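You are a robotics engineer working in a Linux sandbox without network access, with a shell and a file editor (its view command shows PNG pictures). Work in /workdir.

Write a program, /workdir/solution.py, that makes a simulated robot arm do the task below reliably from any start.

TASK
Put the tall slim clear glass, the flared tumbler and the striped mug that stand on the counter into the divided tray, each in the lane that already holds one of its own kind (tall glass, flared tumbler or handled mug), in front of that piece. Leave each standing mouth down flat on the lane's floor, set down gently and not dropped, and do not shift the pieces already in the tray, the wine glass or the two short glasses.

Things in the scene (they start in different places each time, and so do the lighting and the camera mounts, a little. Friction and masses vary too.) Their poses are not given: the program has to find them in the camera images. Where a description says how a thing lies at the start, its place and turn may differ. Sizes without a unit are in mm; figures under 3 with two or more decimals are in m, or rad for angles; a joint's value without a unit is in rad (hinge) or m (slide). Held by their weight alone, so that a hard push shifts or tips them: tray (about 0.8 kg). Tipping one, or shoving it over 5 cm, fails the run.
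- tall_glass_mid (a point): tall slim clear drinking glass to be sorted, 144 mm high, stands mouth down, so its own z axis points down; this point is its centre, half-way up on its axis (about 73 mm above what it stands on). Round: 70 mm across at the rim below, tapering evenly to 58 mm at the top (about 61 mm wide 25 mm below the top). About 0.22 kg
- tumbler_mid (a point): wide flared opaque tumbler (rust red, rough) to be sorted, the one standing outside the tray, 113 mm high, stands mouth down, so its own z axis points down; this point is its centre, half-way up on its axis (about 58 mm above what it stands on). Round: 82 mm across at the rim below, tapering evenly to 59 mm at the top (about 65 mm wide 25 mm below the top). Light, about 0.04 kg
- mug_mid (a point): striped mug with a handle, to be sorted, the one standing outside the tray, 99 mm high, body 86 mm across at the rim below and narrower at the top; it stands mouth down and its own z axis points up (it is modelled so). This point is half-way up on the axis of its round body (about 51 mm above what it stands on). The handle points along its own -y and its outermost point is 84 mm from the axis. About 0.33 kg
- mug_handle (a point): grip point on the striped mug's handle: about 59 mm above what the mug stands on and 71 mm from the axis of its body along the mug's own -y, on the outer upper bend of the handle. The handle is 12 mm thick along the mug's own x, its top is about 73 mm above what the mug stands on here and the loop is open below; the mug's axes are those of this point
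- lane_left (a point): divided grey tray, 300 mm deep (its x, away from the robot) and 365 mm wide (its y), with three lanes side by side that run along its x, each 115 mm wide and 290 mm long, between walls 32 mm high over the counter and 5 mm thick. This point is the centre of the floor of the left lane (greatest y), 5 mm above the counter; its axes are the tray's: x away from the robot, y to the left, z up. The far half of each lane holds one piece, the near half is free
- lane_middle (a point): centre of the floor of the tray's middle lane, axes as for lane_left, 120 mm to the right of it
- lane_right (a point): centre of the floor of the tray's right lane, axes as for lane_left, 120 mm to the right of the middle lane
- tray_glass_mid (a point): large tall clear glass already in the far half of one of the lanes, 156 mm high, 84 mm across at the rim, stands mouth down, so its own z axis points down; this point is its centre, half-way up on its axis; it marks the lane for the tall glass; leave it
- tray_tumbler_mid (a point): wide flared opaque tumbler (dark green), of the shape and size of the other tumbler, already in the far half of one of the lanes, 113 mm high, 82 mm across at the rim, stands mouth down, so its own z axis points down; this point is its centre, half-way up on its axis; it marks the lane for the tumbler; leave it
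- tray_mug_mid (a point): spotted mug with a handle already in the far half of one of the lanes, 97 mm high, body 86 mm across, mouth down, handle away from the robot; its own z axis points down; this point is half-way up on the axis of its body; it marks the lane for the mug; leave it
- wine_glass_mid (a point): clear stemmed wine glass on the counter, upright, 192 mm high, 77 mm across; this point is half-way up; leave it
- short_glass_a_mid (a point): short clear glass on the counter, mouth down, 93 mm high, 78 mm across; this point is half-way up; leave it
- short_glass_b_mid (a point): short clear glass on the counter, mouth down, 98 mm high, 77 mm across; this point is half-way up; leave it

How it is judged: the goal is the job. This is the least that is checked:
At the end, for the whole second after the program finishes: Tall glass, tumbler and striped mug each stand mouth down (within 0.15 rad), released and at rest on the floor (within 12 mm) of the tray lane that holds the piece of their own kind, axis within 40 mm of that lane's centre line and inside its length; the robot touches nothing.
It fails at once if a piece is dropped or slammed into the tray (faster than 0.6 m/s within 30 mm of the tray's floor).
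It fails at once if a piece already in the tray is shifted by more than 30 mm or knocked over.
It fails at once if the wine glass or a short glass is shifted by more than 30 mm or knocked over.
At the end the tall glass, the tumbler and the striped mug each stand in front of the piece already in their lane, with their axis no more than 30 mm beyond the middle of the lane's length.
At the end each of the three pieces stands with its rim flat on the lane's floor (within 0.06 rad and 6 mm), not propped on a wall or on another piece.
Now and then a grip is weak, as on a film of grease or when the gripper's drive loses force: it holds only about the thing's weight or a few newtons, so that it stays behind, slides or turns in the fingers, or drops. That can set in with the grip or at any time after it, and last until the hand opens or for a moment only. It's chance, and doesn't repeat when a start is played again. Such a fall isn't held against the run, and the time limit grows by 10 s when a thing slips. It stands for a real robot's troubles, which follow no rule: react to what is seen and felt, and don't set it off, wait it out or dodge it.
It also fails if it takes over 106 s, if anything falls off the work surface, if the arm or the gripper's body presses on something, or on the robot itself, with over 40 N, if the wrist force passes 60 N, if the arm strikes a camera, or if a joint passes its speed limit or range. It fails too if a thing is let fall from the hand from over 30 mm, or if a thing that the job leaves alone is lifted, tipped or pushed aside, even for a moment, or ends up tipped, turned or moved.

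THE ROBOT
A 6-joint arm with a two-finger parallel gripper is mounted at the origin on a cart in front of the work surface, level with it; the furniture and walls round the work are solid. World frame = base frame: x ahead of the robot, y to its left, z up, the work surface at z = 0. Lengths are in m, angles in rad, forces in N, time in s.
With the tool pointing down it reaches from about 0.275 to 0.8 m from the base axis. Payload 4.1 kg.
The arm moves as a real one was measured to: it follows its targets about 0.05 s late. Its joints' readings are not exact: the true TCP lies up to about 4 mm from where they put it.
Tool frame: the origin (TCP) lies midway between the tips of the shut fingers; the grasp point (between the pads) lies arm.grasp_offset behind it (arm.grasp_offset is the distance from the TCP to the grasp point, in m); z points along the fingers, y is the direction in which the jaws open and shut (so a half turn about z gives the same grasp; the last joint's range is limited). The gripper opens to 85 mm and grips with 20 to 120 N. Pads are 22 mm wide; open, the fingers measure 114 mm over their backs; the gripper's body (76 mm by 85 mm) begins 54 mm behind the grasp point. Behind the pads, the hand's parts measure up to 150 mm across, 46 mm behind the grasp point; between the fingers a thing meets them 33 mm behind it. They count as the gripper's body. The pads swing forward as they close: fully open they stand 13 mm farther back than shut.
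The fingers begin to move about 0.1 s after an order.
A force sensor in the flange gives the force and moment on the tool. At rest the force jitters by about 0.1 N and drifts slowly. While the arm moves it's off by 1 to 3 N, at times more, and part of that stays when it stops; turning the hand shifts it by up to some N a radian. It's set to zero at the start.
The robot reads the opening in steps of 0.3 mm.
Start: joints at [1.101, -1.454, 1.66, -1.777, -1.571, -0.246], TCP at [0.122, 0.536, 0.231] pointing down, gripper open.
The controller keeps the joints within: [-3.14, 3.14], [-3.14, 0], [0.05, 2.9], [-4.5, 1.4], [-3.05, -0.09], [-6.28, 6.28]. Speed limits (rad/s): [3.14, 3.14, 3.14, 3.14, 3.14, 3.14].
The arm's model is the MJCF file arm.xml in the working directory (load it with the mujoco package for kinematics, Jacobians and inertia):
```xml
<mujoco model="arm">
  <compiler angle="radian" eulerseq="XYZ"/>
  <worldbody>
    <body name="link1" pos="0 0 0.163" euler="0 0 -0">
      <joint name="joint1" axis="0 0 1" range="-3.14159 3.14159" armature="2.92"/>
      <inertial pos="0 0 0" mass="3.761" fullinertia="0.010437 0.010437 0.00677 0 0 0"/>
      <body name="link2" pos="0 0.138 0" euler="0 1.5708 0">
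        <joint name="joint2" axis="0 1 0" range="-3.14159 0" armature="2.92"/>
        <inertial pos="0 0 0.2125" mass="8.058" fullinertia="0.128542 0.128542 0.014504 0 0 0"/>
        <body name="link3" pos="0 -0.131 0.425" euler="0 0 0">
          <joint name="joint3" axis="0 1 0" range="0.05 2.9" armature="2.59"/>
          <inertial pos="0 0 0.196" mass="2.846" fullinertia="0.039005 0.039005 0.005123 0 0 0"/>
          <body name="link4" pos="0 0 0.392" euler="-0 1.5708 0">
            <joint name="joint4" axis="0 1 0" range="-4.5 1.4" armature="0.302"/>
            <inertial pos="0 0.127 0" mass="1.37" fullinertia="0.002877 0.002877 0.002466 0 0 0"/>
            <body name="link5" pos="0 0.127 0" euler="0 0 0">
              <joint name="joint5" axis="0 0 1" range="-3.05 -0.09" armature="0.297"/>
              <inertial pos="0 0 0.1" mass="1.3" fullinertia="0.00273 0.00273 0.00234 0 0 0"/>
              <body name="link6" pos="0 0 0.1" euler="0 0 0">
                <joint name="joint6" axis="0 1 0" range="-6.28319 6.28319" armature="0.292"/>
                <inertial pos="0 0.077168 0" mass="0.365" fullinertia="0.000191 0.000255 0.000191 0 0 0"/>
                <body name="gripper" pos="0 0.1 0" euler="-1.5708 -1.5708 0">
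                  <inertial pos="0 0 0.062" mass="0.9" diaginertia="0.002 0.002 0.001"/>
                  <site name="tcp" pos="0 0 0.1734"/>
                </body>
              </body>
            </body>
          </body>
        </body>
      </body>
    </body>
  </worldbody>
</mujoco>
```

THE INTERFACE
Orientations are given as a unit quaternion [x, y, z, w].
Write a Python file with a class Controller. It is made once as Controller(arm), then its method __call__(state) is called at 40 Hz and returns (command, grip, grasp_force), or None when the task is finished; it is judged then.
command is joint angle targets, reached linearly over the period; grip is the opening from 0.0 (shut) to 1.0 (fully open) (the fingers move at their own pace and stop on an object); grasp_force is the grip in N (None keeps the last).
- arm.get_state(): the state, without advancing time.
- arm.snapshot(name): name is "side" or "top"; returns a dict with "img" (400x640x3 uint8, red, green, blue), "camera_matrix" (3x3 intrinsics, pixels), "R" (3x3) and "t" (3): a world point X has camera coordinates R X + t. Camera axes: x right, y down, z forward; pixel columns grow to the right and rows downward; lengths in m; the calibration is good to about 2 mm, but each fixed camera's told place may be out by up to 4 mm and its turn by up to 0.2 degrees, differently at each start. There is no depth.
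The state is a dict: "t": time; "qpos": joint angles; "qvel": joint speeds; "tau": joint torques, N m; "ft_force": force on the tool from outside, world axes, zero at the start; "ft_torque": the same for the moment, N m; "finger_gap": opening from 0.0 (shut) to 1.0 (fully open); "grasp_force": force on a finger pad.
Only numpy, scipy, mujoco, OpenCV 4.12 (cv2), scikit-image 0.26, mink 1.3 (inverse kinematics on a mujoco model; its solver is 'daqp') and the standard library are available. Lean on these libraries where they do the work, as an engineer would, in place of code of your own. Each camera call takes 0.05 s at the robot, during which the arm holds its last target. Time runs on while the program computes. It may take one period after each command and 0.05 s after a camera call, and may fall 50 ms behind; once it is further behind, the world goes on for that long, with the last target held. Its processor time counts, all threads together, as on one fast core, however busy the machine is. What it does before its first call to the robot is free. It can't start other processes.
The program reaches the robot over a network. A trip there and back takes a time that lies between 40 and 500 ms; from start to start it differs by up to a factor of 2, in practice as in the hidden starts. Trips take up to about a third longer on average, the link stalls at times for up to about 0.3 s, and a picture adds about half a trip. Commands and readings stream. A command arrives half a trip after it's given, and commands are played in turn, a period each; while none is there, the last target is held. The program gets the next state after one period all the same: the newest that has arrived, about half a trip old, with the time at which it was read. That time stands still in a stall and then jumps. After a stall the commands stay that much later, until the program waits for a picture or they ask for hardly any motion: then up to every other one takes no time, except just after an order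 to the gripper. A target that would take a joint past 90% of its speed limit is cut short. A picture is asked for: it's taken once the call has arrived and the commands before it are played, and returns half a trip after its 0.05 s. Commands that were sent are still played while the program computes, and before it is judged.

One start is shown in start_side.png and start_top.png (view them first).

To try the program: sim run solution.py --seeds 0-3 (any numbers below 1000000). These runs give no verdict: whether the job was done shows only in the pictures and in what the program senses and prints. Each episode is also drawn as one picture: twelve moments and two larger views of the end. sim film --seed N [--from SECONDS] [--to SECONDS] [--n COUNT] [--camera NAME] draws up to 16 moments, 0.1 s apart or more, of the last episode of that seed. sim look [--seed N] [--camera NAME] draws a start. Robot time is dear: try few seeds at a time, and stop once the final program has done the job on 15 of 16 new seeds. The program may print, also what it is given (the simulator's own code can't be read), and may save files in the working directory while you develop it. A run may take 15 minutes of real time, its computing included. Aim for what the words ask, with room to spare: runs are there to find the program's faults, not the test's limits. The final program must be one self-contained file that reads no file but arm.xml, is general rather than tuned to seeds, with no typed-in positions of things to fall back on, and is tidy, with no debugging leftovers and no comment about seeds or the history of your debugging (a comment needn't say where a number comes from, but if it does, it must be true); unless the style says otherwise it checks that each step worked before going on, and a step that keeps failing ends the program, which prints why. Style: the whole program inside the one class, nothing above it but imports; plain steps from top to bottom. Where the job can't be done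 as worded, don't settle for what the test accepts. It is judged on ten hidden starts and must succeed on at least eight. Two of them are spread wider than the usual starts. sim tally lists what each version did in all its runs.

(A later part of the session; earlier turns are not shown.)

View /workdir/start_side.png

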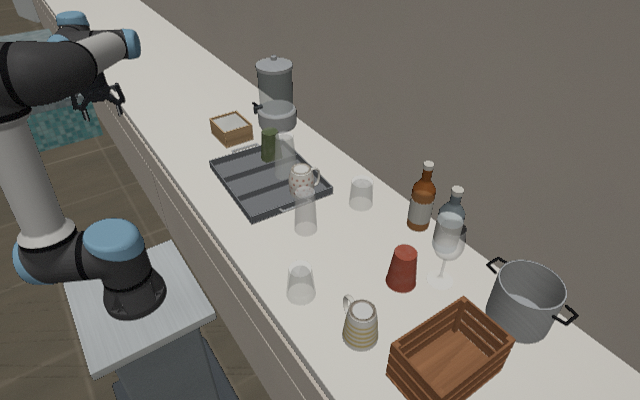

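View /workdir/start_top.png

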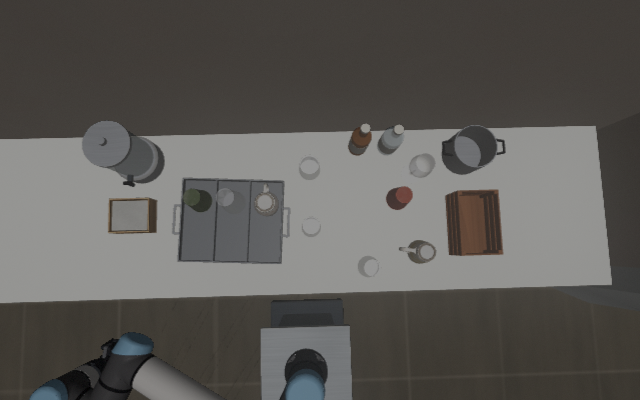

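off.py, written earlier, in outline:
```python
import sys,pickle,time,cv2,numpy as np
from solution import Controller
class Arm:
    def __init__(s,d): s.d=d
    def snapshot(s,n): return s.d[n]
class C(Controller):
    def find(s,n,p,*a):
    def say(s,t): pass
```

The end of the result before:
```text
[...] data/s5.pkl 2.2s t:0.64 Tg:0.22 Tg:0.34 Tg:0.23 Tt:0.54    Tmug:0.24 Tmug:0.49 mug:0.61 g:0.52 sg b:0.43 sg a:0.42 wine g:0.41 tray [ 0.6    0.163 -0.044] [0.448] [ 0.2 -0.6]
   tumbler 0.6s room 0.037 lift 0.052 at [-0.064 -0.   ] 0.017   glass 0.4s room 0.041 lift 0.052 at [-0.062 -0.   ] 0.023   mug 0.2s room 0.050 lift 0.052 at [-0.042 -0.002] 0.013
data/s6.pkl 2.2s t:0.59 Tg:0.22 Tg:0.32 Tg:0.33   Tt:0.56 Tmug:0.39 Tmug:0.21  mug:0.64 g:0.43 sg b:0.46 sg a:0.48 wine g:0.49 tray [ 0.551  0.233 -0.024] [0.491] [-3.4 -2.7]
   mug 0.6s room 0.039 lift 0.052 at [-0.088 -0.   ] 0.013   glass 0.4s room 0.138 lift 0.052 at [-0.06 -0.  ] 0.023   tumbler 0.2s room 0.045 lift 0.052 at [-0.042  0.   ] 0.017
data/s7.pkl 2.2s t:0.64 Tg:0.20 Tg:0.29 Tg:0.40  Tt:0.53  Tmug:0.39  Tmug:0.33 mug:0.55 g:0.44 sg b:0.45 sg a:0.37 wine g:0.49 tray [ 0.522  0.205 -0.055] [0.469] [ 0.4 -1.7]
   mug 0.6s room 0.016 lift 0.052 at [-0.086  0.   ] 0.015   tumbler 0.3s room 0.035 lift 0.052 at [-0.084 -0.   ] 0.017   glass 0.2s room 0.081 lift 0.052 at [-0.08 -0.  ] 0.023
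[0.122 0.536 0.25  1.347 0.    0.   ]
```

```bash
cd /workdir; python -c "
import cv2,numpy as np,pickle
a=[cv2.imread(f'pics/o{k}.png')[:,200:820] for k in range(6)]
cv2.imwrite('pics/t0.png',np.hstack(a[:3])); cv2.imwrite('pics/t1.png',np.hstack(a[3:]))
from off import load
c=load('data/s20.pkl'); c.look()
cv2.imwrite('pics/t.png',cv2.resize(np.vstack([np.hstack([c.arm.d[n]['img'][...,::-1],np.dstack([v.busy*255]*3)]) for n,v in zip(('side','top'),c.views)]),None,fx=1.5,fy=1.5))
"
```

View /workdir/pics/t0.png

View /workdir/pics/t1.png

View /workdir/pics/t.png

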